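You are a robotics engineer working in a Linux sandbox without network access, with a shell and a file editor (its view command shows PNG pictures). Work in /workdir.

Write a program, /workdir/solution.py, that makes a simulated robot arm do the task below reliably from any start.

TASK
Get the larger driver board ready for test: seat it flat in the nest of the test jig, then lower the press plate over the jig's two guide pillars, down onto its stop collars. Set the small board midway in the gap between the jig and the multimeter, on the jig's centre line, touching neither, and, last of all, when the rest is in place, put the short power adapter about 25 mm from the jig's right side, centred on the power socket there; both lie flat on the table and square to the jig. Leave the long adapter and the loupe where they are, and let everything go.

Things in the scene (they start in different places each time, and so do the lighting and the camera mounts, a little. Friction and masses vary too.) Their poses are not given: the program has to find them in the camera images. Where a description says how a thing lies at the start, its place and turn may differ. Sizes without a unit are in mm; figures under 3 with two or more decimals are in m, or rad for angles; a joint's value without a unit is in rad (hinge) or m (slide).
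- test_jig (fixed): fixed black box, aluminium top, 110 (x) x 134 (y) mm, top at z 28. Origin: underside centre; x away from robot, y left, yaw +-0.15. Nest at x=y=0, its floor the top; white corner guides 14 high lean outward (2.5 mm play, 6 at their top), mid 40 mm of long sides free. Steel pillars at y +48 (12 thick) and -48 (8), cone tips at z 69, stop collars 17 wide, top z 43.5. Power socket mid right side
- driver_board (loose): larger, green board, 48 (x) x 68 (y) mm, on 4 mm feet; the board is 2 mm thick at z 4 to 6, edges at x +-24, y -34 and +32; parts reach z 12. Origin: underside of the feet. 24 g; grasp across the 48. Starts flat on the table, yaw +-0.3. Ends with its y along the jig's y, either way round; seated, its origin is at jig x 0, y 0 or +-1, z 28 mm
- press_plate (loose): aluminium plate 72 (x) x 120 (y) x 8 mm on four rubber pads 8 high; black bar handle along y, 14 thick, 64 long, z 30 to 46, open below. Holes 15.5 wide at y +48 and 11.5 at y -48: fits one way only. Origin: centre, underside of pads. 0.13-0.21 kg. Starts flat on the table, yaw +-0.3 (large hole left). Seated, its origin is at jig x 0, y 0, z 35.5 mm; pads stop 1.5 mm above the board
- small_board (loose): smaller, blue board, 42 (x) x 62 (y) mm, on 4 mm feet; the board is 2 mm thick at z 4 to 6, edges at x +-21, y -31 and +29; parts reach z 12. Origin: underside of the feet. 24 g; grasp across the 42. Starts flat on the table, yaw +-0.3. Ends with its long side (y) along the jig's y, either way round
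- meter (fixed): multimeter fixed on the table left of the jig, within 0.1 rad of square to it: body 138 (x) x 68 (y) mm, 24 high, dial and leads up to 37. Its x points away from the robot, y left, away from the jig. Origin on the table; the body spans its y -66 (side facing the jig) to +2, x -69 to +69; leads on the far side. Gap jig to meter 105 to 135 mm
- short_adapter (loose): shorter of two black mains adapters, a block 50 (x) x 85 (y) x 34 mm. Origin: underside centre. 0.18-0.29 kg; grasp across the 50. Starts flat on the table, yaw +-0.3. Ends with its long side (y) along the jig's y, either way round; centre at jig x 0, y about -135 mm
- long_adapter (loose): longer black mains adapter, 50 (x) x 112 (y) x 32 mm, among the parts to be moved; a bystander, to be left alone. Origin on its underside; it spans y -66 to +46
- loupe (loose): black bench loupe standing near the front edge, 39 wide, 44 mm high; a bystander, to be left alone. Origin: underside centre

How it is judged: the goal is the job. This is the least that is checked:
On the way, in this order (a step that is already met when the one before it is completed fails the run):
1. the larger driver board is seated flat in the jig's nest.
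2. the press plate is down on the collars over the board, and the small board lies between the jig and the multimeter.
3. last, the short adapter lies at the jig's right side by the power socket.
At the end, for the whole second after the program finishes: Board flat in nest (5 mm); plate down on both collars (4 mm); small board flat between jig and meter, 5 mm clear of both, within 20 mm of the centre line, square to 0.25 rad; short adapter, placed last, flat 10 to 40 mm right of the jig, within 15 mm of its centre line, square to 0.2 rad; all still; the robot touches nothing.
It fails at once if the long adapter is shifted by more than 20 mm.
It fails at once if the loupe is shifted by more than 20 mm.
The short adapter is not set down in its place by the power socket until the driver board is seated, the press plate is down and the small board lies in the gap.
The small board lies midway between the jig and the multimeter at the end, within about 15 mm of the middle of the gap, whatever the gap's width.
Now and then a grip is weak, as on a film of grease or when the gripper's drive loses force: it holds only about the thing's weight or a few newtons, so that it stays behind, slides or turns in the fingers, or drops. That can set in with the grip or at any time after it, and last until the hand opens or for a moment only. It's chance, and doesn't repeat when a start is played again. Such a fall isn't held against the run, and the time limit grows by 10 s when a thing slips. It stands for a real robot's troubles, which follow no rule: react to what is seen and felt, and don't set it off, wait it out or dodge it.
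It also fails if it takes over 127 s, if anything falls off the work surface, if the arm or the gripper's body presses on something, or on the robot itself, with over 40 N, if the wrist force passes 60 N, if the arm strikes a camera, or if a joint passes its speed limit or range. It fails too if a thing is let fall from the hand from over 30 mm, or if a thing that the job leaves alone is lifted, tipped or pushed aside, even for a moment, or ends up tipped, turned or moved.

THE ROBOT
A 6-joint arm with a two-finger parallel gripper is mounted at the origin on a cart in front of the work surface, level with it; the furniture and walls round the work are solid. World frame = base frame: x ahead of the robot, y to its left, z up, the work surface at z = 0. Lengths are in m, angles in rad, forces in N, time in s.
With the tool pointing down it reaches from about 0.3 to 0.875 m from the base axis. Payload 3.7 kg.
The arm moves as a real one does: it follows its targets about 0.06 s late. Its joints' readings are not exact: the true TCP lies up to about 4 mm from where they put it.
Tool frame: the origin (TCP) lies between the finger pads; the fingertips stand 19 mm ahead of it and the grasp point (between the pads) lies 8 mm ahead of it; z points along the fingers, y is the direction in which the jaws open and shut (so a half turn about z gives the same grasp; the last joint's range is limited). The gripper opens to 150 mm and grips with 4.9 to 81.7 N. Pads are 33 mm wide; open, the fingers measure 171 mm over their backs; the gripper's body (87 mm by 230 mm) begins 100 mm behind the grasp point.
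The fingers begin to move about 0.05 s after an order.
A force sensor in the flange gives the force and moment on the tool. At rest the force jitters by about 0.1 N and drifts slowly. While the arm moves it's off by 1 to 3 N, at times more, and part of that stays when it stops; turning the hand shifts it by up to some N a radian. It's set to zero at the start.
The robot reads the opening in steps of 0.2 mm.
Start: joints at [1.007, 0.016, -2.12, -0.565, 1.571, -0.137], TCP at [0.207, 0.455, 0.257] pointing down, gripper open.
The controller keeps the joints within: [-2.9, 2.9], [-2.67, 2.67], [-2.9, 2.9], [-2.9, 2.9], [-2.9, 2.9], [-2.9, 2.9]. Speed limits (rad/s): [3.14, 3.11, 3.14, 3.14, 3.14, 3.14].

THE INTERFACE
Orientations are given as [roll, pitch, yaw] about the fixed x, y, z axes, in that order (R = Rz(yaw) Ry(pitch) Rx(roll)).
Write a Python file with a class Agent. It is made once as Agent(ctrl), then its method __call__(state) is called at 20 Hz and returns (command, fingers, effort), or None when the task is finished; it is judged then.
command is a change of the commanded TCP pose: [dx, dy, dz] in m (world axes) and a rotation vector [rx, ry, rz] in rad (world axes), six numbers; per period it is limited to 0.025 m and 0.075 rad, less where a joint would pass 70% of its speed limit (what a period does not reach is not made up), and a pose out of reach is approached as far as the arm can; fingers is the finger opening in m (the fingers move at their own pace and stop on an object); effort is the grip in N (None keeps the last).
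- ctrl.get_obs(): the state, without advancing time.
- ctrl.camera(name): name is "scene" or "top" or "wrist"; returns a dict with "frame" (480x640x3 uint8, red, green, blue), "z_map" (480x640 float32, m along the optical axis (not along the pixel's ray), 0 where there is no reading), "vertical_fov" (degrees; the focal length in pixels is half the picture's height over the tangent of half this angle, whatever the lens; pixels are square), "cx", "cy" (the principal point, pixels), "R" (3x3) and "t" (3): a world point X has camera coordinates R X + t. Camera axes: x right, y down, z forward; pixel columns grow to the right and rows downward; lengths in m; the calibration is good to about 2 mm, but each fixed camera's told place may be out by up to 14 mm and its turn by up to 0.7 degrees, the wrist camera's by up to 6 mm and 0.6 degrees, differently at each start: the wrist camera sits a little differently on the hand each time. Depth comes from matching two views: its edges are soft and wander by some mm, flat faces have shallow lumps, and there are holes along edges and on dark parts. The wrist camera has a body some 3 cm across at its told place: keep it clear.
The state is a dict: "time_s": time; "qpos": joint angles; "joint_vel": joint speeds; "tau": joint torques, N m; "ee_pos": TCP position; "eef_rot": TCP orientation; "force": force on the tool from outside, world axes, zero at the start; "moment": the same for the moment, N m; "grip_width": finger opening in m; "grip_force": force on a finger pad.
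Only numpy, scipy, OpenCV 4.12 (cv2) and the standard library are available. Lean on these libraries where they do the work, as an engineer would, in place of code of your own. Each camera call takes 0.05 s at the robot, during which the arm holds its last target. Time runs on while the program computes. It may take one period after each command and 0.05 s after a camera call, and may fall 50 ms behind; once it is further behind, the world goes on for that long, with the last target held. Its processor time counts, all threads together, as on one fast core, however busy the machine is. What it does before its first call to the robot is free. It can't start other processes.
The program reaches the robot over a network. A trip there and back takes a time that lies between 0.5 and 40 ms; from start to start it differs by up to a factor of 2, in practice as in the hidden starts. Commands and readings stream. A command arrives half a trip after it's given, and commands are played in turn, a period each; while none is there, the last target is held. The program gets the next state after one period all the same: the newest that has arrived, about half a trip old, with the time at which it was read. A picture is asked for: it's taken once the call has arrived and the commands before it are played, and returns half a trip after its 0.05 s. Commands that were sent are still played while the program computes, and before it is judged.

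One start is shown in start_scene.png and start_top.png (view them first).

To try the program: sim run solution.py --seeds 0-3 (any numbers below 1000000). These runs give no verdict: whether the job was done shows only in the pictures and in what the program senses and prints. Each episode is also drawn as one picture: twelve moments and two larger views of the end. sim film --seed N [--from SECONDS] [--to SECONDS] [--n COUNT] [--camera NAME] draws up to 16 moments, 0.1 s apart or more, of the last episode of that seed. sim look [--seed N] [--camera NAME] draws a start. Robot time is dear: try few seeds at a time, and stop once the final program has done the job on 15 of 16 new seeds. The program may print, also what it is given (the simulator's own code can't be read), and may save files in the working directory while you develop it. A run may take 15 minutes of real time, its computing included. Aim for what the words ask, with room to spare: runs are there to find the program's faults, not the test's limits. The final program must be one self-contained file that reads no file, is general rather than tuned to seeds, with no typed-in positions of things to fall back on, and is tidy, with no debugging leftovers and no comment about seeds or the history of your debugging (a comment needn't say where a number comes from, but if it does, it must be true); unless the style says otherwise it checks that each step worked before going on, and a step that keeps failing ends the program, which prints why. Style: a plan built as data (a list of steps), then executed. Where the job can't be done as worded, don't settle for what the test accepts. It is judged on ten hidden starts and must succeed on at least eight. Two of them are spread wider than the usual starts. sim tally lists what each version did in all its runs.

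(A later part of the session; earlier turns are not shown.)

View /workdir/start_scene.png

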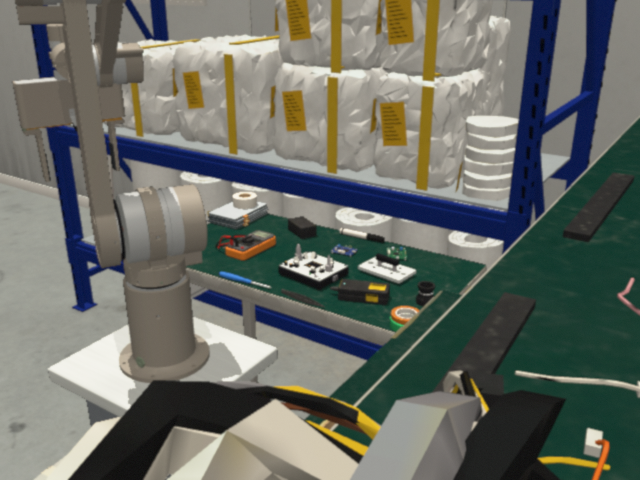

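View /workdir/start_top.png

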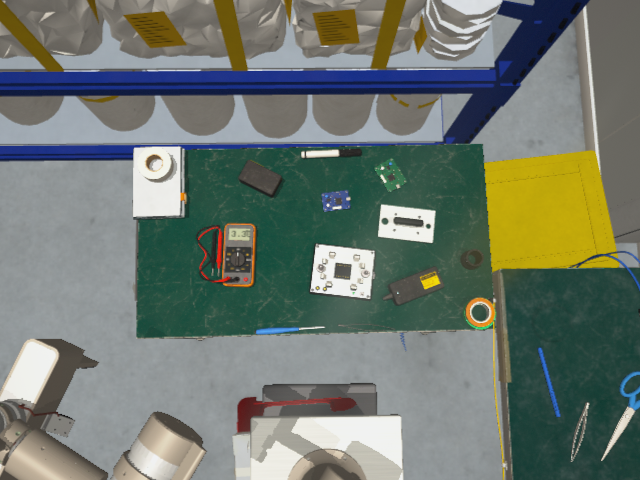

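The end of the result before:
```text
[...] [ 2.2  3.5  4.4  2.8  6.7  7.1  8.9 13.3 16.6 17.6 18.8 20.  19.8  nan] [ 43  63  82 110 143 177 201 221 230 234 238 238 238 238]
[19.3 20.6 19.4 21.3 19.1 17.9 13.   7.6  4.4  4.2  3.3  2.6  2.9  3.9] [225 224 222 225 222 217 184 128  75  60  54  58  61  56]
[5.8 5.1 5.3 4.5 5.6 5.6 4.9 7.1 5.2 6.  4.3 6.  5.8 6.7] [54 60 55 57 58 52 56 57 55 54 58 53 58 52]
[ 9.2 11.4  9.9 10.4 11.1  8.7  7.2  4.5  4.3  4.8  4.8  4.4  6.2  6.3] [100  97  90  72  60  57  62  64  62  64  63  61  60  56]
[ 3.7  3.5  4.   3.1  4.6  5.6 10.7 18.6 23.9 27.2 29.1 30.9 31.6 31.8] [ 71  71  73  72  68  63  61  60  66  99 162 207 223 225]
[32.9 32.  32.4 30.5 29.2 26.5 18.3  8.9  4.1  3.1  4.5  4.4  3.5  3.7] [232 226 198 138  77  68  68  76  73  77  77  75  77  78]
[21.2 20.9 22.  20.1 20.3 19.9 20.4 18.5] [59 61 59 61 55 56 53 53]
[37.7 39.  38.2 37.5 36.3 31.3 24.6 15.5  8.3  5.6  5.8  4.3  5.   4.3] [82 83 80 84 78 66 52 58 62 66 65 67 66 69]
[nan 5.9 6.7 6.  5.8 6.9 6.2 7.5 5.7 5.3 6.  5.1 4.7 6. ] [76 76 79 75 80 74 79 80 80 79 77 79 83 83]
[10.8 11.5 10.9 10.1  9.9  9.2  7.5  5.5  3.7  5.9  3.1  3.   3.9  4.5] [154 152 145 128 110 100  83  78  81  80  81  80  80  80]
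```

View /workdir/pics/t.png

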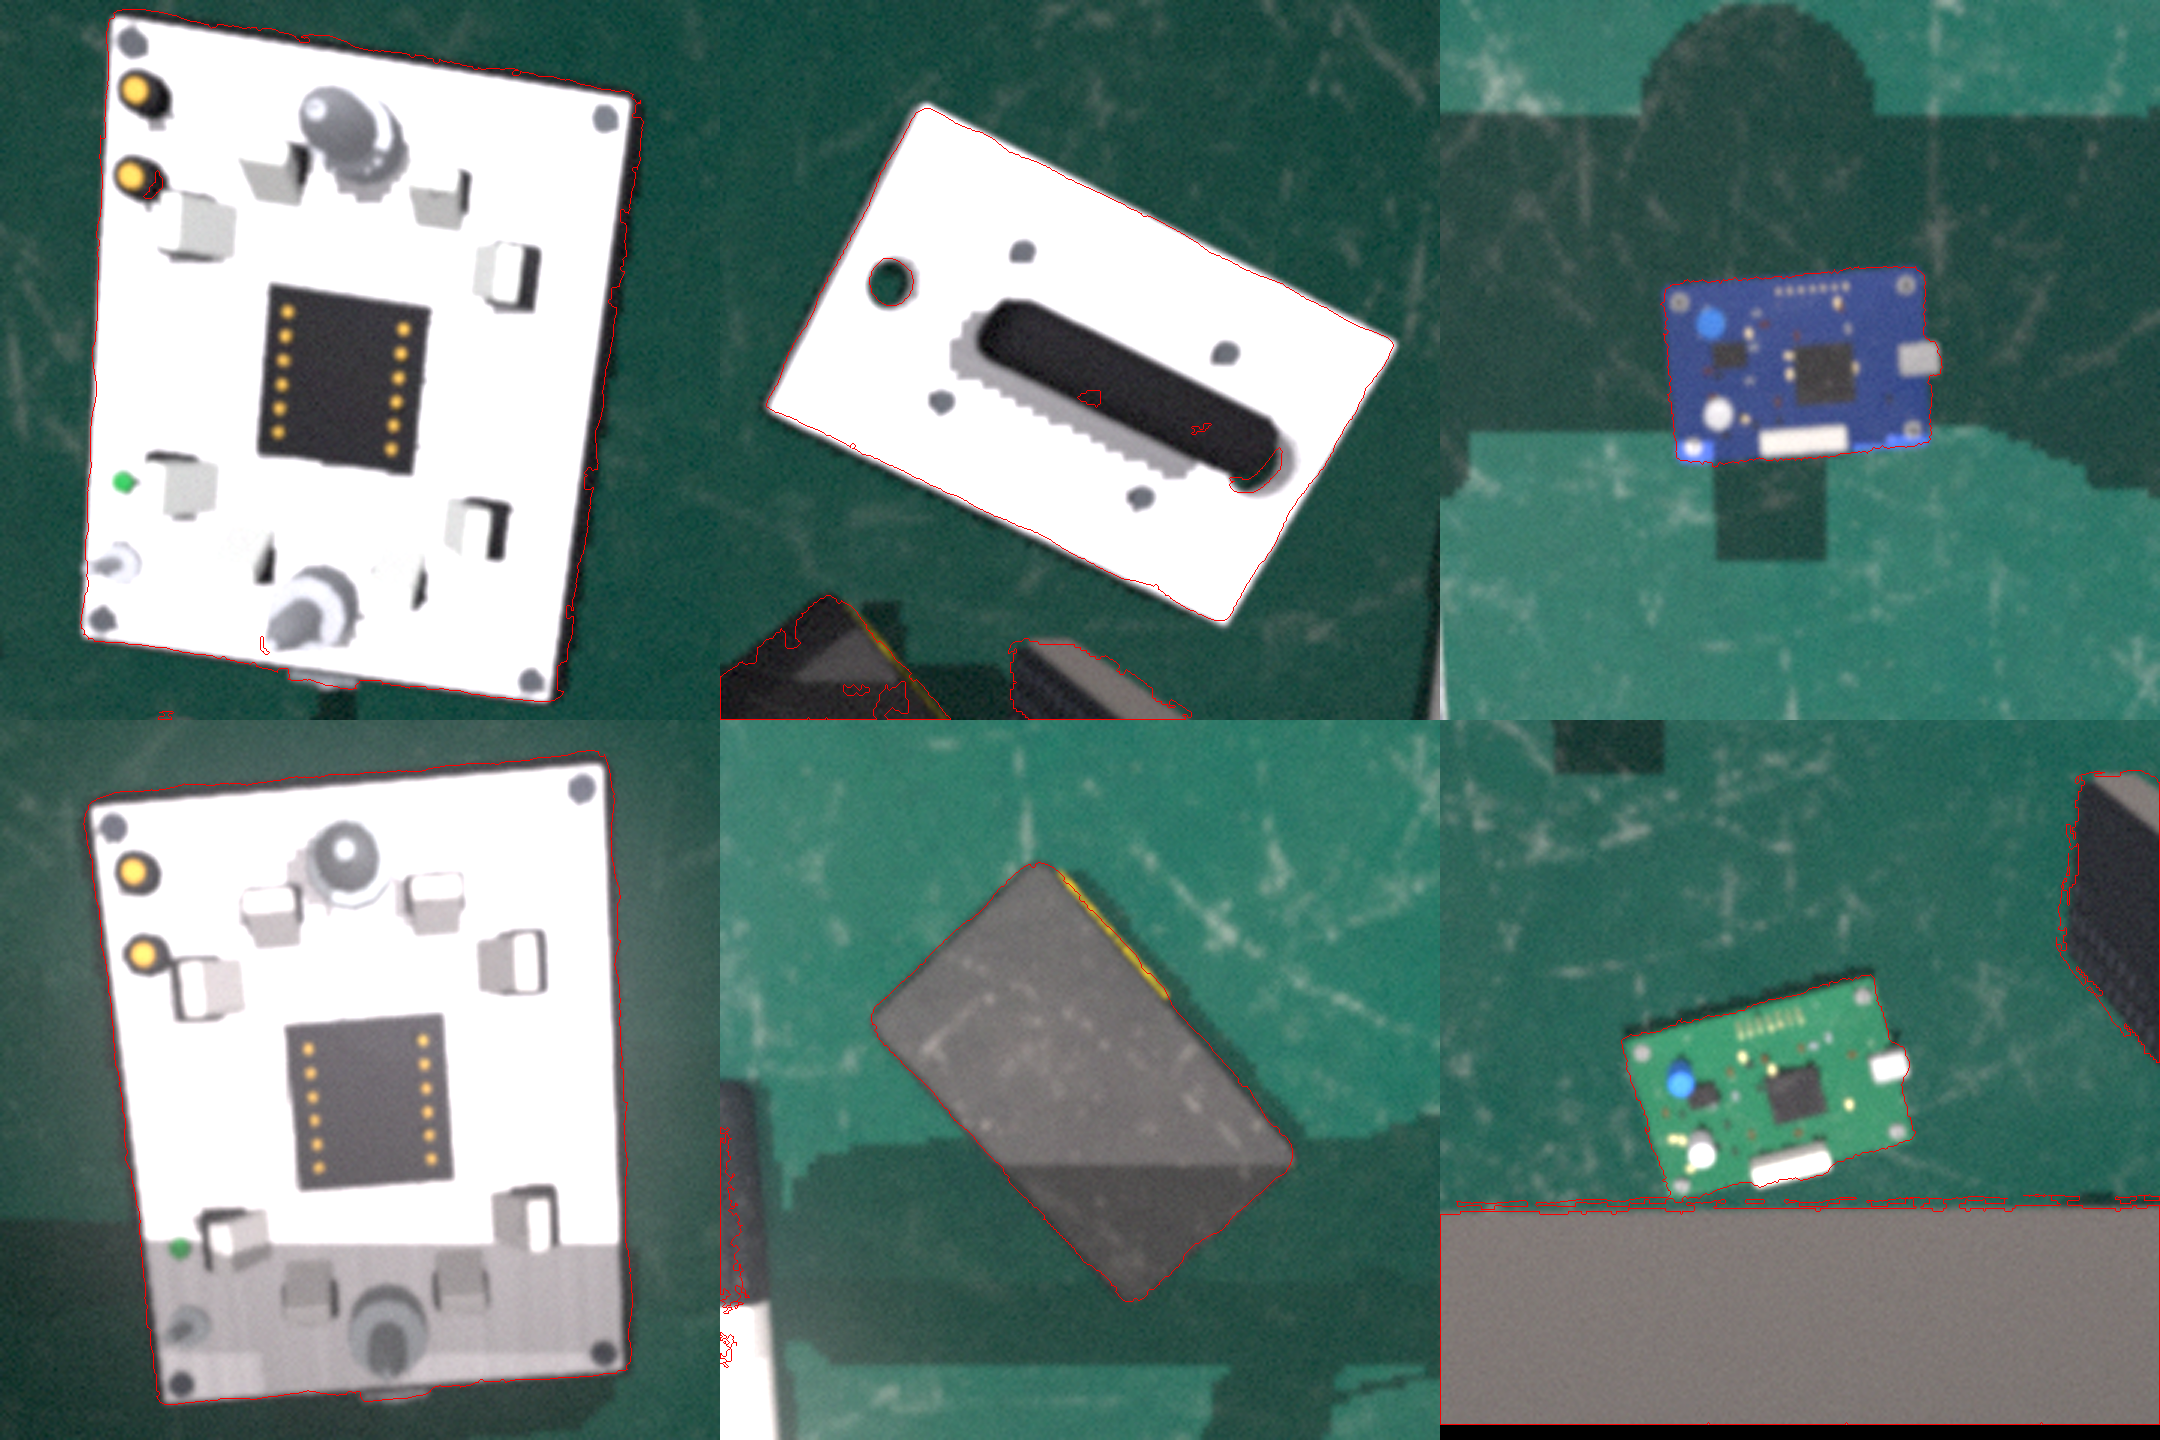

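```bash
cd /workdir; cat > solution.py <<'E'
"""Load a test jig: driver board, press plate, small board and, last, the short adapter.

The job is the list PLAN at the end of the file; Agent runs it step by step.  All things are
measured in the wrist camera's depth picture as rectangles of known size, on the bench, in the
hand and again once they are set down.  Motions are generators that yield one command a period.

Poses are 4x4 matrices with z up and the bench top at z = 0.  A thing's origin is on its
underside, below the middle of its top face, with y along its length.  The hand's origin is
between the fingertips, with x towards the wrist camera and the jaws along y.
"""
from dataclasses import dataclass
from itertools import product
from typing import Callable

import cv2
import numpy as np
from scipy import ndimage
from scipy.optimize import least_squares
from scipy.spatial.transform import Rotation

cv2.setNumThreads(1)

MM = 0.001
PERIOD = 0.05

TIP_AHEAD = 19 * MM          # fingertips ahead of the TCP
PAD_WIDTH = 33 * MM
FINGER_THICKNESS = 10.5 * MM
FULL_OPENING = 150 * MM
YAW_RANGE = np.pi / 2 + 0.3  # keeps the last joint in range and the hand clear of the shelf

FREE_SPEED, CARRY_SPEED, NEAR_SPEED, TOUCH_SPEED = 0.35, 0.2, 0.04, 0.008
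TURN_SPEED = 1.25
TOUCH_FORCE, BUMP_FORCE = 2.5, 7.0

SURVEY_HEIGHT = 260 * MM     # of the fingertips
LOOK_HEIGHT = 125 * MM
LOOK_OFFSET = 60 * MM        # a thing is looked at this far from the hand's axis, under the camera
CARRY_CLEARANCE = 16 * MM
FLAT_TILT = 0.035
ATTEMPTS = 5


class Setback(Exception):
    """An attempt at a step failed; another one may work."""


class Impossible(Exception):
    """The job cannot be done as worded."""


# ---------------------------------------------------------------------------- geometry

def pose(x=0.0, y=0.0, z=0.0, roll=0.0, pitch=0.0, yaw=0.0):
    matrix = np.eye(4)
    matrix[:3, :3] = Rotation.from_euler("xyz", [roll, pitch, yaw]).as_matrix()
    matrix[:3, 3] = x, y, z
    return matrix


def coordinates(matrix):
    """x, y, z, roll, pitch and yaw of a pose."""
    return np.r_[matrix[:3, 3], Rotation.from_matrix(matrix[:3, :3]).as_euler("xyz")]


def apply(matrix, points):
    return points @ matrix[:3, :3].T + matrix[:3, 3]


def local(matrix, points):
    return (points - matrix[:3, 3]) @ matrix[:3, :3]


def yaw_of(matrix):
    return np.arctan2(matrix[1, 0], matrix[0, 0])


def tilt_of(matrix):
    return np.arccos(min(matrix[2, 2], 1.0))


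def upright(matrix):
    return pose(*matrix[:3, 3], yaw=yaw_of(matrix))


def at_height(matrix, z):
    return pose(z=z - matrix[2, 3]) @ matrix


def wrap(angle, period=2 * np.pi):
    return (angle + period / 2) % period - period / 2


HALF_TURN = pose(yaw=np.pi)
HAND_IN_TOOL = pose(z=TIP_AHEAD, roll=np.pi)


def fit_plane(points, tolerance):
    """The dominant plane z = ax + by + c, as a pose at x = y = 0, and its share of the points."""
    design = np.c_[points[:, :2], np.ones(len(points))]
    triples = np.random.default_rng(0).integers(len(points), size=(60, 3))
    trials = (np.linalg.pinv(design[triples]) @ points[triples, 2:])[..., 0]
    close = np.abs(trials @ design.T - points[:, 2]) < tolerance
    inliers = close[close.sum(axis=1).argmax()]
    for _ in range(3):
        a, b, c = np.linalg.lstsq(design[inliers], points[inliers, 2], rcond=None)[0]
        inliers = np.abs(design @ (a, b, c) - points[:, 2]) < tolerance
    return pose(z=c, roll=np.arctan(b / np.hypot(1, a)), pitch=-np.arctan(a)), inliers.mean()


# ---------------------------------------------------------------------------- things

@dataclass(frozen=True)
class Thing:
    name: str
    width: float             # of the top face
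    length: float
    top: float               # height of the top face
    wall: float              # depth of the side wall below it
    hue: int = None          # dominant colour channel, for the boards
    tip_height: float = 0.0  # fingertips above the underside when it is held
    effort: float = 0.0
    handle: float = 0.0      # thickness of the handle, if it is held by one
    key_holes: float = 0.0   # y of two unequal holes, the larger at +y, if it fits one way only

    @property
    def radius(self):
        return np.hypot(self.width, self.length) / 2

    @property
    def ways_round(self):
        return [np.eye(4)] if self.key_holes else [np.eye(4), HALF_TURN]

    def distance(self, where, points):
        """How far points lie outside the outline, seen from above; negative inside."""
        excess = np.abs(local(where, points)[..., :2]) - (self.width / 2, self.length / 2)
        return excess.max(axis=-1)


JIG = Thing("test jig", 110 * MM, 134 * MM, 28 * MM, 28 * MM)
METER = Thing("multimeter", 68 * MM, 138 * MM, 24 * MM, 24 * MM)
DRIVER_BOARD = Thing("driver board", 48 * MM, 66 * MM, 6 * MM, 2 * MM, hue=1,
                     tip_height=1.2 * MM, effort=20)
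SMALL_BOARD = Thing("small board", 42 * MM, 60 * MM, 6 * MM, 2 * MM, hue=2,
                    tip_height=1.2 * MM, effort=20)
PRESS_PLATE = Thing("press plate", 72 * MM, 120 * MM, 16 * MM, 8 * MM,
                    tip_height=21 * MM, effort=45, handle=14 * MM, key_holes=48 * MM)
SHORT_ADAPTER = Thing("short adapter", 50 * MM, 85 * MM, 34 * MM, 34 * MM,
                      tip_height=8 * MM, effort=45)
LOOSE = (DRIVER_BOARD, PRESS_PLATE, SMALL_BOARD, SHORT_ADAPTER)


# ---------------------------------------------------------------------------- seeing

def focal_length(shot):
    return shot["z_map"].shape[0] / 2 / np.tan(np.radians(shot["vertical_fov"]) / 2)


def camera_pose(shot):
    matrix = np.eye(4)
    matrix[:3, :3], matrix[:3, 3] = shot["R"].T, -shot["R"].T @ shot["t"]
    return matrix


def back_project(shot, depth):
    """The camera-frame point of every pixel."""
    rows, columns = np.ogrid[:depth.shape[0], :depth.shape[1]]
    scale = depth / focal_length(shot)
    return np.dstack([(columns - shot["cx"]) * scale, (rows - shot["cy"]) * scale, depth])


def bench_bounds(shot):
    """Lower and upper corner of the largest patch at bench height in an overhead picture."""
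    points = apply(camera_pose(shot), back_project(shot, shot["z_map"]))
    level = ndimage.binary_opening(np.abs(points[..., 2]) < 28 * MM, iterations=2)
    labels, count = ndimage.label(level)
    if not count:
        raise Setback("the bench is not in the overhead picture")
    patch = points[labels == np.bincount(labels[level]).argmax()]
    return np.percentile(patch[:, :2], [0.5, 99.5], axis=0)


@dataclass
class Sighting:
    pose: np.ndarray
    sides: np.ndarray  # share of each side of the outline that was seen where it should be


class View:
    """A wrist picture, levelled so that the bench lies at z = 0."""

    def __init__(self, shot, hand, mount_error):
        self.shot, self.hand = shot, hand
        self.focal = focal_length(shot)
        self.depth = self._fill_holes(shot["z_map"])
        self.in_camera = back_project(shot, self.depth)
        self.camera = camera_pose(shot)
        pivot = pose(*hand[:3, 3])
        points = apply(self.camera, self.in_camera[::8, ::8]).reshape(-1, 3)
        points = points[np.abs(points[:, 2]) < 18 * MM]
        if len(points) < 200:
            raise Setback("the wrist camera does not see the bench")
        bench = pivot @ fit_plane(local(pivot, points), 1.5 * MM)[0]
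        self.camera = at_height(pivot, 0) @ np.linalg.inv(bench) @ self.camera
        self.correct(mount_error)

    @staticmethod
    def _fill_holes(depth):
        known = (depth > 0).astype(np.float32)
        weight = cv2.GaussianBlur(known, (0, 0), 2)
        around = cv2.GaussianBlur(depth, (0, 0), 2) / np.maximum(weight, 1e-3)
        return np.where(depth > 0, depth, np.where(weight > 0.03, around, np.nan))

    def correct(self, mount_error):
        """Move the camera by the horizontal error of its told place on the hand."""
        self.camera = pose(*self.hand[:2, :2] @ mount_error) @ self.camera
        self.points = apply(self.camera, self.in_camera)
        fingers = ~(self.points[..., 2] < self.hand[2, 3] - 12 * MM)
        self.clear = cv2.dilate(fingers.astype(np.uint8), np.ones((7, 7))) == 0
        self.height = np.nan_to_num(self.points[..., 2], nan=1.0).astype(np.float32)

    def probe(self, frame, points):
        """What the camera sees on its rays through a 2-D array of points, both given in frame."""
        camera = np.linalg.inv(frame) @ self.camera
        rays = local(camera, points)
        rays /= rays[..., 2:]
        pixels = rays[..., :2] * self.focal + (self.shot["cx"], self.shot["cy"])
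        depth = cv2.remap(self.depth, pixels.astype(np.float32), None, cv2.INTER_LINEAR,
                          borderValue=np.nan)
        return apply(camera, rays * depth[..., None])

    def tops(self):
        """Points on upward faces and ridges, without the smear that depth leaves beside edges."""
        height = cv2.medianBlur(self.height, 3)
        keep = self.clear & (cv2.dilate(height, np.ones((5, 5))) - height < 3 * MM)
        return np.c_[self.points[keep, :2], height[keep]]

    def candidates(self, thing):
        """Rough poses from the raised, smooth patches that have the thing's size and colour."""
        height = cv2.GaussianBlur(self.height, (0, 0), 1.2)
        slope = np.hypot(*np.gradient(height)) * self.focal / self.depth
        mask = self.clear & (height > 3 * MM) & (slope < (0.8 if thing.hue is None else 2.0))
        if thing.hue is not None:
            colour = cv2.blur(self.shot["frame"], (3, 3)).astype(np.float32)
            mask &= colour[..., thing.hue] > 1.2 * colour[..., 0]
            mask &= colour[..., thing.hue] > colour[..., 3 - thing.hue]
        mask = cv2.morphologyEx(mask.astype(np.uint8), cv2.MORPH_OPEN, np.ones((3, 3)))
        _, labels, stats, _ = cv2.connectedComponentsWithStats(mask, connectivity=4)
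        pixel_area = (self.camera[2, 3] / self.focal) ** 2
        share = stats[:, cv2.CC_STAT_AREA] * pixel_area / (thing.width * thing.length)
        for label in np.flatnonzero((share > 0.25) & (share < 2.0)):
            points = self.points[labels == label]
            middle = pose(*points.mean(axis=0))
            face = middle @ fit_plane(local(middle, points[::9]), 1.5 * MM)[0]
            flat = local(face, points)
            flat = flat[np.abs(flat[:, 2]) < 2.5 * MM, :2].astype(np.float32)
            (x, y), size, angle = cv2.minAreaRect(flat)
            if np.abs(np.sort(size) + 3 * MM - (thing.width, thing.length)).max() < 12 * MM:
                yaw = np.radians(angle) + (np.pi / 2 if size[0] > size[1] else 0)
                yield face @ pose(x, y, -thing.top, yaw=yaw)

    def _edges(self, thing, face, reach):
        """Search across the outline for the step down: places, normals, sides, offsets."""
        places, normals, sides = [], [], []
        half = np.array([thing.width, thing.length]) / 2
        for side, (axis, sign) in enumerate(product((0, 1), (1, -1))):
            for along in np.linspace(-1, 1, 30) * (half[1 - axis] - 4 * MM):
                normal = sign * np.eye(3)[axis]
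                places.append(normal * half[axis] + np.eye(3)[1 - axis] * along)
                normals.append(normal)
                sides.append(side)
        places, normals, sides = np.array(places), np.array(normals), np.array(sides)
        step, margin = 0.5 * MM, 7
        across = np.arange(-reach - margin * step, reach + margin * step, step)
        profiles = self.probe(face, places[:, None] + across[:, None] * normals[:, None])[..., 2]
        profiles = ndimage.uniform_filter1d(np.nan_to_num(profiles, nan=1.0), 3, axis=1)
        camera = local(face, self.camera[:3, 3])
        offsets = np.full(len(places), np.nan)
        for i, profile in enumerate(profiles):
            falls = np.flatnonzero((np.abs(profile[:-2 * margin]) < 2 * MM)
                                   & (profile[margin:-margin] < -3 * MM))
            if not len(falls):
                continue
            window = slice(falls[0], falls[0] + 2 * margin + 1)
            drop = -np.minimum.accumulate(profile[window])
            offsets[i] = np.interp(drop[-1] / 2, drop, across[window])
            # A wall that faces the camera shows beyond the edge of the top face.
            facing = max((camera - places[i]) @ normals[i], 0) / camera[2]
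            offsets[i] += facing * min(drop[-1] / 2, thing.wall)
        found = np.isfinite(offsets)
        return places[found], normals[found], sides[found], offsets[found]

    def measure(self, thing, guess):
        """Refine a pose on the thing's top face and outline; None if the thing is not there."""
        face = guess @ pose(z=thing.top)
        grid = np.mgrid[-1:1:24j, -1:1:32j, 0:1][..., 0].transpose(1, 2, 0)
        grid = grid * (thing.width / 2 - 2 * MM, thing.length / 2 - 2 * MM, 0)
        for reach in (14 * MM, 6 * MM, 4 * MM):
            points = self.probe(face, grid).reshape(-1, 3)
            points = points[np.abs(points[:, 2]) < 2 * reach]
            if len(points) < 100:
                return None
            face = face @ fit_plane(points, 1.2 * MM)[0]
            places, normals, sides, offsets = self._edges(thing, face, reach)
            if len(offsets) < 20:
                return None
            design = np.c_[normals[:, :2], np.cross(places, normals)[:, 2] / thing.radius]
            fit = least_squares(lambda p: design @ p - offsets / MM, np.zeros(3),
                                jac=lambda p: design.copy(), loss="cauchy", f_scale=0.8)
            x, y, turn = fit.x * MM
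            face = face @ pose(x, y, yaw=turn / thing.radius)
        seen = np.bincount(sides[np.abs(fit.fun) < 2.0], minlength=4) / 30
        if min(seen[:2].max(), seen[2:].max()) < 0.15:
            return None
        if tilt_of(face) < FLAT_TILT:
            face = upright(face)
        return Sighting(face @ pose(z=-thing.top), seen)

    def large_hole_lead(self, thing, where):
        """Log of the ratio of the open areas of the holes at +y and -y."""
        disc = np.mgrid[-1:1:25j, -1:1:25j, 0:1][..., 0].transpose(1, 2, 0) * 9 * MM
        areas = [np.sum(self.probe(where @ pose(y=y, z=thing.top), disc)[..., 2] < -3 * MM)
                 for y in (thing.key_holes, -thing.key_holes)]
        return np.log((areas[0] + 20) / (areas[1] + 20))


def find(thing, views):
    """The pose at which the thing's whole outline is best seen in any of the views, or None."""
    sightings = [view.measure(thing, guess) for view in views for guess in view.candidates(thing)]
    sightings = [s for s in sightings if s and s.sides.min() > 0.1 and s.sides.mean() > 0.4]
    return max(sightings, key=lambda s: s.sides.sum()).pose if sightings else None


class HeightMap:
    """The height of whatever stands on the bench."""

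    CELL = 2 * MM
    VOID = -0.05  # stands for cells that are off the bench or have not been seen

    def __init__(self, bounds):
        self.corner = bounds[0] - 60 * MM
        shape = np.ceil((bounds[1] + 60 * MM - self.corner) / self.CELL).astype(int)
        self.heights = np.full(shape, self.VOID, np.float32)
        self.places = self.corner + (np.indices(shape).transpose(1, 2, 0) + 0.5) * self.CELL

    def cells(self, places):
        cells = ((places[..., :2] - self.corner) / self.CELL).astype(int)
        return tuple(np.moveaxis(np.clip(cells, 0, np.array(self.heights.shape) - 1), -1, 0))

    def update(self, view):
        points = view.tops()
        seen = np.full_like(self.heights, -np.inf)
        np.maximum.at(seen, self.cells(points), points[:, 2].astype(np.float32))
        self.heights = np.where(np.isfinite(seen), np.maximum(seen, self.VOID), self.heights)
        self.heights[[0, -1]] = self.heights[:, [0, -1]] = self.VOID

    def points(self):
        return np.dstack([self.places, self.heights])

    def erase(self, thing, where):
        self.heights[thing.distance(where, self.points()) < 3 * MM] = 0

    def distance_to(self, mask):
        return cv2.distanceTransform((~mask).astype(np.uint8), cv2.DIST_L2, 5) * self.CELL

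    def off_bench(self):
        return ndimage.binary_opening(self.heights < -10 * MM, np.ones((11, 11)), border_value=1)

    def free_spot(self, radius, near, keep_off):
        """The nearest bare patch of bench, at a distance from the places in keep_off."""
        taken = (self.heights > 3.5 * MM) | self.off_bench()
        for place in keep_off:
            taken |= np.linalg.norm(self.places - place, axis=-1) < 45 * MM
        lack = np.maximum(radius - self.distance_to(taken), 0)
        cost = np.linalg.norm(self.places - near, axis=-1) + 50 * lack
        return self.places.reshape(-1, 2)[cost.argmin()]

    def route(self, start, end, radius):
        """Waypoints for the underside of a load: low, inside the bench and round tall things."""
        size = 2 * int(radius / self.CELL) + 1
        disc = cv2.getStructuringElement(cv2.MORPH_ELLIPSE, (size, size))
        under = cv2.dilate(np.maximum(self.heights, 0), disc)
        risk = (1 + 8 * (self.distance_to(self.heights > 20 * MM) < radius)
                + 8 * (self.distance_to(self.off_bench()) < radius + 20 * MM))
        vias = np.vstack([(start + end) / 2, self.places[::12, ::12].reshape(-1, 2)])
        share = np.linspace(0, 1, 30)[:, None, None]
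        paths = np.concatenate([start + share * (vias - start), vias + share[1:] * (end - vias)])
        strides = np.linalg.norm(np.diff(paths, axis=0), axis=-1)
        best = (strides * risk[self.cells(paths[1:])]).sum(axis=0).argmin()
        path, run = paths[:, best], np.r_[0, strides[:, best].cumsum()]
        ramp = np.maximum(np.abs(run - run[:, None]) - 25 * MM, 0)
        return np.c_[path, (under[self.cells(path)] - ramp).max(axis=1) + CARRY_CLEARANCE]


# ---------------------------------------------------------------------------- grasps and goals

@dataclass(frozen=True)
class Grasp:
    thing: Thing
    lengthwise: bool  # the jaws close on the ends instead of the long sides
    shift: float      # from the middle, along the faces that are gripped

    LEAST_PLAY = 1.5 * MM

    @property
    def span(self):
        return self.thing.handle or (self.thing.length if self.lengthwise else self.thing.width)

    @property
    def hand(self):
        """The hand's pose in the thing's frame."""
        turn = pose(yaw=0 if self.lengthwise else np.pi / 2)
        return turn @ pose(x=self.shift, z=self.thing.tip_height)

    def play(self, where, obstacles):
        """The gap to leave at the +y and the -y finger, given the room beside the thing."""
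        points = local(where @ self.hand, obstacles)
        points = points[(np.abs(points[:, 0]) < PAD_WIDTH / 2 + 2 * MM)
                        & (points[:, 2] > max(-2 * MM, 3.5 * MM - self.thing.tip_height))]
        play = []
        for sign in (1, -1):
            room = sign * points[:, 1] - self.span / 2
            room = room[room > 2.5 * MM].min(initial=1.0)
            play.append(min((room - FINGER_THICKNESS) / 2, 7 * MM))
        return np.minimum(play, min(play) + 3 * MM)


def possible_grasps(thing):
    """Grasps in order of preference."""
    if thing.handle:
        return [Grasp(thing, False, 0.0)]
    shifts = sorted(np.arange(-20, 21, 4) * MM, key=abs)
    return [Grasp(thing, lengthwise, shift) for lengthwise in (False, True) for shift in shifts]


@dataclass(frozen=True)
class Goal:
    name: str
    place: Callable       # the thing's pose in the jig's frame, from the meter's pose in it
    tolerance: float      # of its position in the plane
    leeway: tuple = None  # on the bench: how far it may be set off along the jig's x and y
    entry: float = 0.0    # on the jig: height above the seat that clears its guides and pillars

    def reached(self, thing, where, target):
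        x, y, z, _, _, yaw = coordinates(np.linalg.inv(target) @ where)
        turn = wrap(yaw, 2 * np.pi / len(thing.ways_round))
        return (np.hypot(x, y) < self.tolerance and abs(z) < 2 * MM and abs(turn) < 0.1
                and tilt_of(where) < 0.05)


def middle_of_gap(meter):
    """Halfway, on the jig's centre line, from its left side to the meter's near side."""
    normal = meter[:2, 0] * np.sign(meter[1, 0])
    near_side = (normal @ meter[:2, 3] - METER.width / 2) / normal[1]
    return pose(y=(JIG.length / 2 + near_side) / 2)


NEST = Goal("in the nest", lambda meter: pose(z=JIG.top), 4 * MM, entry=50 * MM)
COLLARS = Goal("on the collars", lambda meter: pose(z=35.5 * MM), 3 * MM, entry=45 * MM)
GAP = Goal("midway in the gap", middle_of_gap, 5 * MM, leeway=(4 * MM, 4 * MM))
SOCKET = Goal("by the power socket",
              lambda meter: pose(y=-(JIG.length / 2 + 25 * MM + SHORT_ADAPTER.length / 2)),
              4 * MM, leeway=(4 * MM, 8 * MM))


# ---------------------------------------------------------------------------- moving

class Arm:
    """Smooth and guarded motions of the hand, which watch the grip while a thing is held."""

    def __init__(self):
        self.state = None
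        self.bench_level = None  # the height that the joints report with the tips on the bench
        self.target = None
        self.opening, self.effort = FULL_OPENING, 20.0
        self.held_width = None

    @property
    def hand(self):
        """The hand's pose as the joints report it."""
        tool = pose(*self.state["ee_pos"], *self.state["eef_rot"])
        return pose(z=-(self.bench_level or 0)) @ tool @ HAND_IN_TOOL

    @property
    def gripping(self):
        return self.state["grip_width"] > 1.5 * MM and self.state["grip_force"] > 0.3

    def step(self, target):
        before, after = (p @ np.linalg.inv(HAND_IN_TOOL) for p in (self.target, target))
        turn = Rotation.from_matrix(after[:3, :3] @ before[:3, :3].T).as_rotvec()
        self.target = target
        yield np.r_[after[:3, 3] - before[:3, 3], turn], self.opening, self.effort
        if self.held_width and abs(self.state["grip_width"] - self.held_width) > 4 * MM:
            self.held_width = None
            raise Setback("it slipped in the fingers")

    def wait(self, seconds):
        for _ in range(round(seconds / PERIOD)):
            yield from self.step(self.target)

    def settle(self):
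        """Come to rest and count the next motion from where the hand really is."""
        yield from self.wait(0.2)
        for _ in range(10):
            if np.abs(self.state["joint_vel"]).max() < 0.01:
                break
            yield from self.wait(PERIOD)
        self.target = self.hand

    def trajectory(self, waypoints, speed):
        knots = np.array([coordinates(p) for p in [self.target, *waypoints]])
        strides = np.diff(knots, axis=0)
        durations = np.maximum(np.linalg.norm(strides[:, :3], axis=1) / speed,
                               np.linalg.norm(strides[:, 3:], axis=1) / TURN_SPEED)
        clock = np.r_[0, np.cumsum(durations + 1e-6)]
        window = np.hanning(9)[1:-1]
        times = np.arange(2 - len(window), np.ceil(clock[-1] / PERIOD) + len(window)) * PERIOD
        smooth = [np.convolve(np.interp(times, clock, knot), window / window.sum(), "valid")
                  for knot in knots.T]
        return [pose(*row) for row in np.transpose(smooth)]

    def move(self, *waypoints, speed=FREE_SPEED):
        for target in self.trajectory(waypoints, speed):
            yield from self.step(target)

    def rise(self, height, speed=FREE_SPEED):
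        if self.target[2, 3] < height:
            yield from self.move(at_height(self.target, height), speed=speed)

    def press(self, end, speed, limit):
        """Move straight to end; stop, take the load off and return True on meeting a force."""
        idle = self.state["force"]
        back = self.target[:3, 3] - end[:3, 3]
        back /= np.linalg.norm(back) + 1e-9
        for target in self.trajectory([end], speed) + [end] * 2:
            yield from self.step(target)
            force = self.state["force"] - idle
            if force @ back > limit or np.linalg.norm(force) > 4 * BUMP_FORCE:
                yield from self.step(pose(*back * (0.12 * speed)) @ self.target)
                return True
        return False

    def set_fingers(self, opening):
        self.opening, self.held_width = opening, None
        for _ in range(30):
            if abs(self.state["grip_width"] - opening) < 1 * MM:
                break
            yield from self.wait(PERIOD)

    def grip(self, effort):
        """Close the fingers until they stand still."""
        self.opening, self.effort = 0.0, effort
        widths = []
        while len(widths) < 6 or (np.ptp(widths[-3:]) > 0.3 * MM and len(widths) < 40):
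            yield from self.wait(PERIOD)
            widths.append(self.state["grip_width"])
        self.held_width = widths[-1]


# ---------------------------------------------------------------------------- skills

class Cell:
    """What is known about the bench, and the skills that the plan calls on."""

    def __init__(self, ctrl):
        self.ctrl, self.arm = ctrl, Arm()
        self.mount_error = np.zeros(2)
        self.bounds = self.map = None
        self.views = []
        self.poses = {}
        self.load = None  # the thing in the hand and its pose in the hand's frame

    # -- looking

    def snap(self):
        yield from self.arm.settle()
        return View(self.ctrl.camera("wrist"), self.arm.hand, self.mount_error)

    def view_from(self, hand):
        yield from self.arm.rise(LOOK_HEIGHT - 10 * MM)
        self.arm.opening = FULL_OPENING
        yield from self.arm.move(hand)
        yield from self.arm.set_fingers(FULL_OPENING)
        return (yield from self.snap())

    def scan(self):
        """Take overlapping views along the whole bench."""
        (near, right), (far, left) = self.bounds
        first, last = left - 0.19, right + 0.06
        self.views = []
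        for y in np.linspace(first, last, int(np.ceil((first - last) / 0.13)) + 1):
            hand = pose((near + far) / 2, y, SURVEY_HEIGHT, yaw=np.pi / 2)
            self.views.append((yield from self.view_from(hand)))

    def locate(self, thing):
        where = find(thing, self.views)
        if where is None:
            raise Setback(f"the {thing.name} is not to be seen on the bench")
        self.poses[thing] = where

    def survey(self):
        """Find the bench and the jig on it."""
        yield from self.arm.wait(PERIOD)
        if self.bounds is None:
            self.bounds = bench_bounds(self.ctrl.camera("top"))
        yield from self.scan()
        self.locate(JIG)

    def calibrate(self):
        """Measure the jig before and after a half turn of the hand: the mount's error reverses."""
        guess = self.poses[JIG]
        guess = pose(*guess[:2, 3], yaw=wrap(yaw_of(guess), np.pi))
        seen, hands = [], []
        for turn in (np.pi / 2, -np.pi / 2):
            view = yield from self.view_from(guess @ pose(z=LOOK_HEIGHT, yaw=turn))
            sighting = view.measure(JIG, guess)
            if sighting is None or sighting.sides.min() < 0.4:
                raise Setback("the jig's outline is not clear from close by")
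            seen.append(coordinates(sighting.pose))
            hands.append(view.hand[:2, :2])
        self.mount_error = np.linalg.solve(hands[0] - hands[1], (seen[1] - seen[0])[:2])
        x, y, _, _, _, yaw = np.mean(seen, axis=0)
        self.poses[JIG] = pose(x, y, yaw=yaw)
        for view in self.views:
            view.correct(self.mount_error)

    def take_stock(self):
        """Map the bench and find the meter and the loose things; look afresh on a second try."""
        if self.map is not None:
            yield from self.scan()
        self.map = HeightMap(self.bounds)
        for view in self.views:
            self.map.update(view)
        for thing in (METER, *LOOSE):
            self.locate(thing)

    def look_at(self, where):
        """A close view, with the hand turned about as it will be to grasp."""
        yaws = [wrap(yaw_of(where) + turn) for turn in (np.pi / 2, -np.pi / 2)]
        yaw = min((yaw for yaw in yaws if abs(yaw) < YAW_RANGE),
                  key=lambda yaw: abs(yaw - yaw_of(self.arm.target)))
        hand = pose(*where[:2, 3], LOOK_HEIGHT, yaw=yaw) @ pose(x=-LOOK_OFFSET)
        view = yield from self.view_from(hand)
        self.map.update(view)
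        return view

    def inspect(self, thing):
        """Measure a thing from close by, searching for it if it is not where it was last."""
        for _ in range(3):
            last = self.poses[thing]
            view = yield from self.look_at(last)
            where = find(thing, [view])
            if where is None:
                sighting = view.measure(thing, last)
                where = sighting.pose if sighting and sighting.sides.mean() > 0.3 else None
            if where is None:
                yield from self.scan()
                for view in self.views:
                    self.map.update(view)
                self.locate(thing)
                continue
            if where[:2, 0] @ last[:2, 0] < 0:
                where = where @ HALF_TURN
            if thing.key_holes and view.large_hole_lead(thing, where) < -0.15:
                where = where @ HALF_TURN
            self.poses[thing] = where
            if np.linalg.norm((where - last)[:2, 3]) < 25 * MM:
                return view
        raise Setback(f"no clear view of the {thing.name}")

    def check_load(self):
        """Measure how the thing really sits in the hand."""
        thing, in_hand = self.load
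        view = yield from self.snap()
        sighting = view.measure(thing, view.hand @ in_hand)
        if sighting is None:
            raise Setback("it is not where it should be in the fingers")
        self.load = thing, np.linalg.inv(view.hand) @ sighting.pose

    # -- choosing

    def nominal(self, goal):
        jig = self.poses[JIG]
        return jig @ goal.place(np.linalg.inv(jig) @ self.poses[METER])

    def obstacles(self, *ignored):
        points = self.map.points()[self.map.heights > 4 * MM]
        for thing in ignored:
            points = points[thing.distance(self.poses[thing], points) > 4 * MM]
        return points

    def landing(self, thing, goal, obstacles):
        """The free place nearest to the goal and the grasps that fit there; None if blocked."""
        nominal, grasps = self.nominal(goal), possible_grasps(thing)
        if goal.leeway is None:
            return nominal, grasps[:1]
        obstacles = obstacles[thing.distance(nominal, obstacles) < 50 * MM]
        offsets = product(*(np.linspace(-most, most, 5) for most in goal.leeway))
        for offset in sorted(offsets, key=lambda offset: np.hypot(*offset)):
            target = nominal @ pose(*offset)
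            if thing.distance(target, obstacles).min(initial=1.0) > 4 * MM:
                fitting = [g for g in grasps if g.play(target, obstacles).min() > 2 * MM]
                if fitting:
                    return target, fitting
        return None

    def parking(self, thing, near):
        """A bare place on the bench, clear of the goals, with room for the fingers."""
        goals = [self.nominal(goal)[:2, 3] for goal in (GAP, SOCKET)]
        spot = self.map.free_spot(thing.radius + 15 * MM, near[:2, 3], goals)
        return pose(*spot, yaw=yaw_of(near))

    # -- handling

    def pick(self, grasp, play, hand):
        """Grip a thing with the hand at the given pose and the fingers opened by their play."""
        arm, thing = self.arm, grasp.thing
        where = self.poses[thing]
        arm.opening = grasp.span + play.sum()
        hover = hand @ pose(z=55 * MM - thing.tip_height)
        yield from arm.move(at_height(hover, max(arm.target[2, 3], hover[2, 3])))
        yield from arm.set_fingers(arm.opening)
        yield from arm.move(hover, speed=CARRY_SPEED)
        yield from arm.settle()
        doubt = 2.5 * MM if arm.bench_level is not None else 6 * MM
        feel = thing.tip_height < doubt
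        if (yield from arm.press(hand @ pose(z=doubt * feel), NEAR_SPEED, BUMP_FORCE)):
            if local(hand, arm.hand[:3, 3])[2] > 2 * MM + doubt:
                raise Setback("the fingers met something on the way down")
        elif feel:
            yield from self.feel_for_support(hand @ pose(z=-thing.tip_height), doubt, thing)
        yield from arm.grip(thing.effort)
        if abs(arm.held_width - grasp.span) > 4 * MM:
            raise Setback(f"the fingers closed to {arm.held_width / MM:.0f} mm")
        in_hand = np.linalg.inv(arm.hand) @ where
        in_hand[1, 3] = 0
        self.load = thing, in_hand
        if where[2, 3] < 3 * MM:
            self.map.erase(thing, where)

    def feel_for_support(self, support, doubt, thing):
        """Touch what a thin thing lies on with the fingertips and back off to gripping height."""
        arm = self.arm
        if (yield from arm.press(support @ pose(z=-doubt), TOUCH_SPEED, TOUCH_FORCE)):
            touched = arm.hand
            if arm.bench_level is None:
                arm.bench_level = touched[2, 3] - support[2, 3]
                arm.target = pose(z=-arm.bench_level) @ arm.target
            yield from arm.step(arm.target @ pose(z=thing.tip_height))
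        else:
            yield from arm.move(support @ pose(z=thing.tip_height), speed=NEAR_SPEED)

    def hand_for(self, where):
        """The hand's pose that brings the load to where."""
        return where @ np.linalg.inv(self.load[1])

    def carry(self, target, entry):
        """Lift the load and bring it above the target."""
        arm, (thing, in_hand) = self.arm, self.load
        start = arm.target @ in_hand
        path = self.map.route(start[:2, 3], target[:2, 3], thing.radius + 8 * MM)
        path[-1, 2] = max(path[-1, 2], target[2, 3] + entry)
        lift = max(path[0, 2] - start[2, 3], CARRY_CLEARANCE)
        yield from arm.move(pose(z=lift) @ arm.target, speed=CARRY_SPEED / 2)
        first = yaw_of(arm.target)
        turn = yaw_of(self.hand_for(target)) - first
        run = np.r_[0, np.linalg.norm(np.diff(path[:, :2], axis=0), axis=1).cumsum()] + 1e-9
        waypoints = [self.hand_for(pose(*point, yaw=yaw_of(target) - turn * (1 - share)))
                     for point, share in zip(path, run / run[-1])]
        yield from arm.move(*waypoints, speed=CARRY_SPEED)

    def line_up(self, target, entry):
        """Bring the load square above the target, by looking at it in the hand."""
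        arm = self.arm
        for _ in range(3):
            yield from self.check_load()
            where = arm.hand @ self.load[1]
            hand = self.hand_for(at_height(target, max(where[2, 3], target[2, 3] + entry)))
            if tilt_of(hand) > 0.6 or abs(yaw_of(hand)) > YAW_RANGE + 0.4:
                raise Setback("it has turned too far in the fingers")
            error = coordinates(np.linalg.inv(arm.hand) @ hand)
            yield from arm.move(hand, speed=NEAR_SPEED)
            if np.linalg.norm(error[:3]) < 2.5 * MM and np.linalg.norm(error[3:]) < 0.04:
                return
        raise Setback("it keeps moving in the fingers")

    def lower(self, target):
        """Lower the load until it bears on something; returns its height above the target."""
        arm, seat = self.arm, self.hand_for(target)
        stopped = yield from arm.press(pose(z=3 * MM) @ seat, NEAR_SPEED, BUMP_FORCE)
        if not stopped:
            yield from arm.press(pose(z=-3 * MM) @ seat, TOUCH_SPEED, TOUCH_FORCE)
        return arm.hand[2, 3] - seat[2, 3]

    def release(self, play):
        arm, (thing, in_hand) = self.arm, self.load
        self.poses[thing] = arm.hand @ in_hand
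        self.load = None
        yield from arm.set_fingers(arm.state["grip_width"] + 2 * play)
        yield from arm.move(pose(z=30 * MM) @ arm.target, speed=CARRY_SPEED / 2)

    def transfer(self, thing, view, target, fitting, entry=CARRY_CLEARANCE):
        """Move an inspected thing to the target; park it if no fitting grasp can be reached."""
        where, around = self.poses[thing], view.tops()
        around = around[(thing.distance(where, around) < 40 * MM) & (around[:, 2] > 3.5 * MM)]
        plays = {grasp: grasp.play(where, around) for grasp in possible_grasps(thing)}
        free = [grasp for grasp, play in plays.items() if play.min() > Grasp.LEAST_PLAY]
        if not free:
            raise Setback(f"there is no room for the fingers beside the {thing.name}")
        grasp = next((g for g in free if g in fitting), free[0])
        if grasp not in fitting:
            target, entry = self.parking(thing, where), CARRY_CLEARANCE
        play = plays[grasp]
        options = []
        for flip, way in product((np.eye(4), HALF_TURN), thing.ways_round):
            hand = grasp.hand @ pose(y=(play[0] - play[1]) / 2) @ flip
            yaws = yaw_of(self.arm.target), yaw_of(where @ hand), yaw_of(target @ way @ hand)
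            beyond = np.maximum(np.abs(yaws[1:]) - YAW_RANGE, 0).sum()
            options.append((np.abs(np.diff(yaws)).sum() + 100 * beyond, where @ hand, target @ way))
        _, hand, target = min(options, key=lambda option: option[0])
        yield from self.pick(grasp, play, hand)
        yield from self.carry(target, entry)
        yield from self.line_up(target, entry)
        short = yield from self.lower(target)
        if short > 6 * MM:
            raise Setback(f"it met something {short / MM:.0f} mm above its seat")
        yield from self.release(3 * MM)

    def clear_way(self, thing, goal):
        """Return the landing at the goal, first parking the short adapter if it is in the way."""
        landing = self.landing(thing, goal, self.obstacles(thing))
        if landing is None and self.landing(thing, goal, self.obstacles(thing, SHORT_ADAPTER)):
            view = yield from self.inspect(SHORT_ADAPTER)
            target = self.parking(SHORT_ADAPTER, self.poses[SHORT_ADAPTER])
            yield from self.transfer(SHORT_ADAPTER, view, target, possible_grasps(SHORT_ADAPTER))
            yield from self.inspect(SHORT_ADAPTER)
        if landing is None:
            yield from self.look_at(self.nominal(goal))
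            landing = self.landing(thing, goal, self.obstacles(thing))
        if landing is None:
            raise Impossible(f"the {thing.name} does not fit {goal.name}: "
                             "something that must be left alone is in the way")
        return landing

    def put(self, thing, goal):
        """Bring a thing to its goal and see that it is there."""
        target, fitting = yield from self.clear_way(thing, goal)
        view = yield from self.inspect(thing)
        for _ in range(2):
            if goal.reached(thing, self.poses[thing], target):
                return
            yield from self.transfer(thing, view, target, fitting, goal.entry or CARRY_CLEARANCE)
            view = yield from self.inspect(thing)
        if not goal.reached(thing, self.poses[thing], target):
            raise Setback(f"it is not properly {goal.name}")

    def recover(self):
        """After a setback: set down whatever is still held, and end with the hand free."""
        arm = self.arm
        arm.held_width = None
        yield from arm.wait(0.3)
        if self.load:
            thing, in_hand = self.load
            self.poses[thing] = upright(arm.hand @ in_hand)
            if arm.gripping:
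                target = self.parking(thing, self.poses[thing])
                yield from self.carry(target, 2 * CARRY_CLEARANCE)
                yield from self.lower(target)
                yield from self.release(7 * MM)
            self.load = None
        elif arm.opening == 0:
            yield from arm.set_fingers(arm.state["grip_width"] + 6 * MM)
        yield from arm.rise(LOOK_HEIGHT, CARRY_SPEED)


# ---------------------------------------------------------------------------- the job

@dataclass(frozen=True)
class Step:
    name: str
    skill: Callable
    arguments: tuple = ()


PLAN = [
    Step("survey the bench", Cell.survey),
    Step("calibrate the wrist camera on the jig", Cell.calibrate),
    Step("find the things", Cell.take_stock),
    Step("seat the driver board", Cell.put, (DRIVER_BOARD, NEST)),
    Step("lower the press plate", Cell.put, (PRESS_PLATE, COLLARS)),
    Step("set the small board in the gap", Cell.put, (SMALL_BOARD, GAP)),
    Step("put the short adapter by the socket", Cell.put, (SHORT_ADAPTER, SOCKET)),
]


class Agent:
    def __init__(self, ctrl):
        self.cell = Cell(ctrl)
        self.commands = self.execute(PLAN)

    def __call__(self, state):
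        arm = self.cell.arm
        arm.state = state
        if arm.target is None:
            arm.target = arm.hand
        return next(self.commands, None)

    def report(self, message):
        print(f"{self.cell.arm.state['time_s']:6.1f} s  {message}")

    def attempt(self, step):
        """Run a step until it has worked."""
        for _ in range(ATTEMPTS):
            try:
                yield from step.skill(self.cell, *step.arguments)
                return
            except Setback as setback:
                self.report(f"{step.name}: {setback}")
            yield from self.cell.recover()
        raise Impossible(f"'{step.name}' failed {ATTEMPTS} times")

    def execute(self, plan):
        try:
            for step in plan:
                yield from self.attempt(step)
                self.report(f"{step.name}: done")
            self.report("the job is done")
        except Impossible as reason:
            self.report(f"stopped, the job is not done: {reason}")
E
cat > off.py <<'E'
import pickle,glob,time,numpy as np
from solution import *
np.set_printoptions(precision=2,suppress=True,linewidth=200)
for fn in sorted(glob.glob('data/q*')):
    V,L=pickle.load(open(fn,'rb'))
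    print(fn,bench_bounds(V[0]).ravel())
    vs=[]
    for c in V:
        if c['name']!='wrist':continue
        h=pose(*c['st']['ee_pos'],*c['st']['eef_rot'])@HAND_IN_TOOL
        t=time.process_time();vs.append(View(c,h,np.zeros(2)));dt=time.process_time()-t
    print('view',dt)
    for th in (JIG,METER,*LOOSE):
        for i,v in enumerate(vs):
            t=time.process_time()
            for g in v.candidates(th):
                s=v.measure(th,g)
                if s: print(th.name,i,coordinates(s.pose)*[1e3,1e3,1e3,1,1,57.3],s.sides,'%.3f'%(time.process_time()-t), v.large_hole_lead(th,s.pose) if th.key_holes else '')
                else: print(th.name,i,None)
v=vs[3];P=local(v.hand,v.points.reshape(-1,3))
for z in range(-5,80,8):
    m=(abs(P[:,2]*1e3-z)<3)&(P[:,1]>0)&(abs(P[:,0])<.04)
    if m.sum()>20: print(z,np.percentile(P[m,0],[2,98])*1e3,np.percentile(P[m,1],[2,98])*1e3)
E
OMP_NUM_THREADS=1 python3 off.py
```

```text
data/q1799221796984.pkl [ 0.33 -0.36  0.74  0.4 ]
view 0.026484419999999953
test jig 1 [434.31  64.38   0.16   0.     0.   171.29] [0.17 0.97 0.17 1.  ] 0.030 
multimeter 0 [476.42 292.59   4.75   0.     0.    84.7 ] [0.9 0.  0.  0.9] 0.032 
driver board 8 [620.79 219.65  -0.22   0.     0.   106.54] [0.4 1.  0.8 1. ] 0.026 
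press plate 0 [485.14 289.39  12.7    0.     0.    84.46] [0.93 0.   0.   0.83] 0.038 0.0
press plate 1 [618.61  49.56   0.03   0.     0.    65.01] [1. 1. 0. 1.] 0.037 0.16251892949777494
press plate 2 [615.03  51.62   0.08   0.     0.    65.09] [0.73 1.   1.   0.  ] 0.027 0.5284472251158101
press plate 7 [618.17  50.61   0.04   0.     0.    65.16] [0.  1.  0.5 1. ] 0.032 -0.5645298027378518
press plate 8 [618.18  56.04   0.05   0.     0.    65.21] [1. 1. 1. 1.] 0.028 -0.5243507665430315
press plate 9 [617.38  53.1   -0.     0.     0.    64.86] [0. 1. 1. 1.] 0.027 -0.6690496289808848
small board 5 [ 654.44 -230.99   -0.18    0.      0.     94.34] [1.   1.   0.87 1.  ] 0.028 
small board 6 [ 655.17 -231.26   -0.15    0.      0.     94.41] [1.   1.   0.77 1.  ] 0.029 
short adapter 1 [575.24 -47.77  -0.     0.     0.    41.02] [0.63 1.   0.5  0.93] 0.030 
short adapter 2 [573.33 -46.49   0.03   0.     0.    40.53] [1. 1. 1. 1.] 0.031 
short adapter 3 [574.01 -44.87   0.02   0.     0.    40.8 ] [1.  0.5 1.  1. ] 0.027 
short adapter 4 [573.32 -44.93   0.01   0.     0.    40.43] [1.   0.87 1.   1.  ] 0.030 
short adapter 4 [586.31  70.22 -17.94   0.     0.   155.  ] [0.8 0.  1.  0. ] 0.054 
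short adapter 7 [578.33 -46.84   0.     0.     0.    40.45] [0.97 0.97 0.23 1.  ] 0.023 
short adapter 9 [575.95 -44.25  -0.04   0.     0.    40.29] [1. 1. 1. 1.] 0.023 
data/q1799221797643.pkl [ 0.33 -0.36  0.74  0.41]
view 0.024747839999999854
test jig 1 [464.92 -13.92   0.2    0.     0.   173.86] [0.   0.97 0.47 0.97] 0.033 
test jig 2 [471.73 -17.56   0.11   0.     0.   174.09] [0.9  0.97 0.13 0.97] 0.037 
test jig 3 [467.82 -18.98   0.16   0.     0.   174.1 ] [0.   0.97 0.93 0.03] 0.030 
test jig 4 [467.58 -18.88   0.13   0.     0.   173.9 ] [0.   0.97 0.97 0.  ] 0.032 
test jig 9 [470.41 -18.61   0.13   0.     0.   174.02] [0.63 0.97 0.83 0.  ] 0.030 
multimeter 0 [476.82 201.     4.78   0.     0.    80.15] [0.93 0.   0.   0.83] 0.031 
multimeter 7 [491.31 -18.89   4.15   0.     0.    -6.97] [0.43 0.   0.03 0.93] 0.028 
driver board 1 [567.54 -52.53  -0.27   0.     0.    10.12] [1.   1.   1.   0.77] 0.027 
driver board 2 [571.45 -54.21  -0.24   0.     0.    10.28] [1.  1.  1.  0.8] 0.029 
driver board 3 [570.32 -57.46  -0.17   0.     0.     9.82] [1.  1.  1.  0.8] 0.029 
driver board 4 [570.38 -57.53  -0.24   0.     0.    10.07] [1.   1.   1.   0.83] 0.029 
driver board 7 [571.57 -57.21  -0.24   0.     0.     9.85] [1.   0.77 0.83 0.83] 0.026 
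driver board 9 [571.26 -57.1   -0.1    0.     0.     9.77] [1.  1.  1.  0.8] 0.028 
press plate 0 [485.28 197.35  12.76   0.     0.    79.83] [0.97 0.   0.   0.8 ] 0.031 0.0
press plate 5 [ 442.14 -175.27    0.02    0.      0.     72.75] [1.   1.   0.23 1.  ] 0.029 -1.1518163247315742
press plate 7 [488.24 -27.48  12.22   0.     0.    -6.67] [0.57 0.   0.   0.83] 0.027 -0.1823215567939546
press plate 9 [ 441.61 -170.65    0.06    0.      0.     72.45] [1.  0.  1.  0.5] 0.022 -0.17160990119902692
small board 2 [627.89 188.09  -0.07   0.     0.    79.7 ] [0.   1.   0.77 0.4 ] 0.026 
small board 8 [627.22 186.77  -0.23   0.     0.    79.92] [0.6 1.  0.8 1. ] 0.025 
small board 9 [628.52 185.48   0.01   0.     0.    78.07] [0.   0.77 0.5  0.  ] 0.025 
short adapter 2 [ 475.43 -178.74  -17.94    0.      0.    161.73] [0.   0.9  0.   0.53] 0.036 
short adapter 5 [ 609.7  -265.75    0.01    0.      0.     33.68] [1.  0.5 1.  1. ] 0.028 
short adapter 6 [ 613.91 -265.39    0.01    0.      0.     33.66] [1. 1. 1. 1.] 0.028 
data/q1799221799283.pkl [ 0.34 -0.36  0.75  0.41]
view 0.013094284999999761
test jig 1 [494.52  51.75   0.2    0.     0.     4.54] [0.97 0.07 1.   0.13] 0.035 
test jig 2 [495.64  49.09   0.18   0.     0.     4.47] [0.97 0.8  0.03 0.97] 0.032 
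test jig 3 [490.81  50.17   0.22   0.     0.     4.8 ] [0.03 1.   0.   0.9 ] 0.033 
test jig 9 [489.03  47.75   0.22   0.     0.     4.38] [0.83 0.07 0.37 0.73] 0.027 
multimeter 0 [483.78 283.32   4.81   0.     0.    98.86] [0.9  0.   0.13 0.87] 0.031 
driver board 0 [662.48 240.5   -0.03   0.     0.   106.23] [1.   0.3  0.23 0.8 ] 0.025 
driver board 8 [657.78 235.27  -0.16   0.     0.   106.8 ] [0.   1.   0.93 0.43] 0.027 
press plate 0 [492.93 282.45  12.76   0.     0.    99.15] [1.   0.   0.   0.83] 0.033 0.0
press plate 8 [658.32 129.79   0.03   0.     0.    28.38] [1. 1. 1. 1.] 0.034 0.23681485391217608
small board 5 [ 409.12 -219.47   -0.16    0.      0.     72.43] [1.   1.   0.77 1.  ] 0.029 
short adapter 2 [643.02 -89.79   0.2    0.     0.    41.56] [0.3  0.97 1.   0.  ] 0.027 
short adapter 3 [638.34 -91.24   0.09   0.     0.    41.45] [1.   0.6  0.77 1.  ] 0.029 
short adapter 4 [636.73 -91.37   0.07   0.     0.    41.47] [0.67 0.93 0.93 0.47] 0.030 
short adapter 7 [641.7  -91.96   0.05   0.     0.    42.13] [1. 1. 1. 1.] 0.026 
short adapter 9 [639.37 -92.44   0.02   0.     0.    42.36] [1. 1. 1. 1.] 0.024 
-5 [-34.    16.52] [ 74.02 147.91]
3 [-33.09  17.73] [ 72.24 151.77]
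11 [-23.9   17.68] [ 72.05 104.51]
19 [-27.72  17.65] [ 72.26 106.25]
27 [-26.37  17.59] [ 72.11 115.21]
35 [-35.87  17.48] [ 46.26 114.86]
43 [-29.73  17.61] [61.41 88.44]
51 [-25.09  17.5 ] [34.56 89.28]
59 [-18.1   17.54] [71.86 86.75]
67 [-12.46  17.64] [73.34 84.58]
75 [-8.35 17.81] [72.69 86.66]
```

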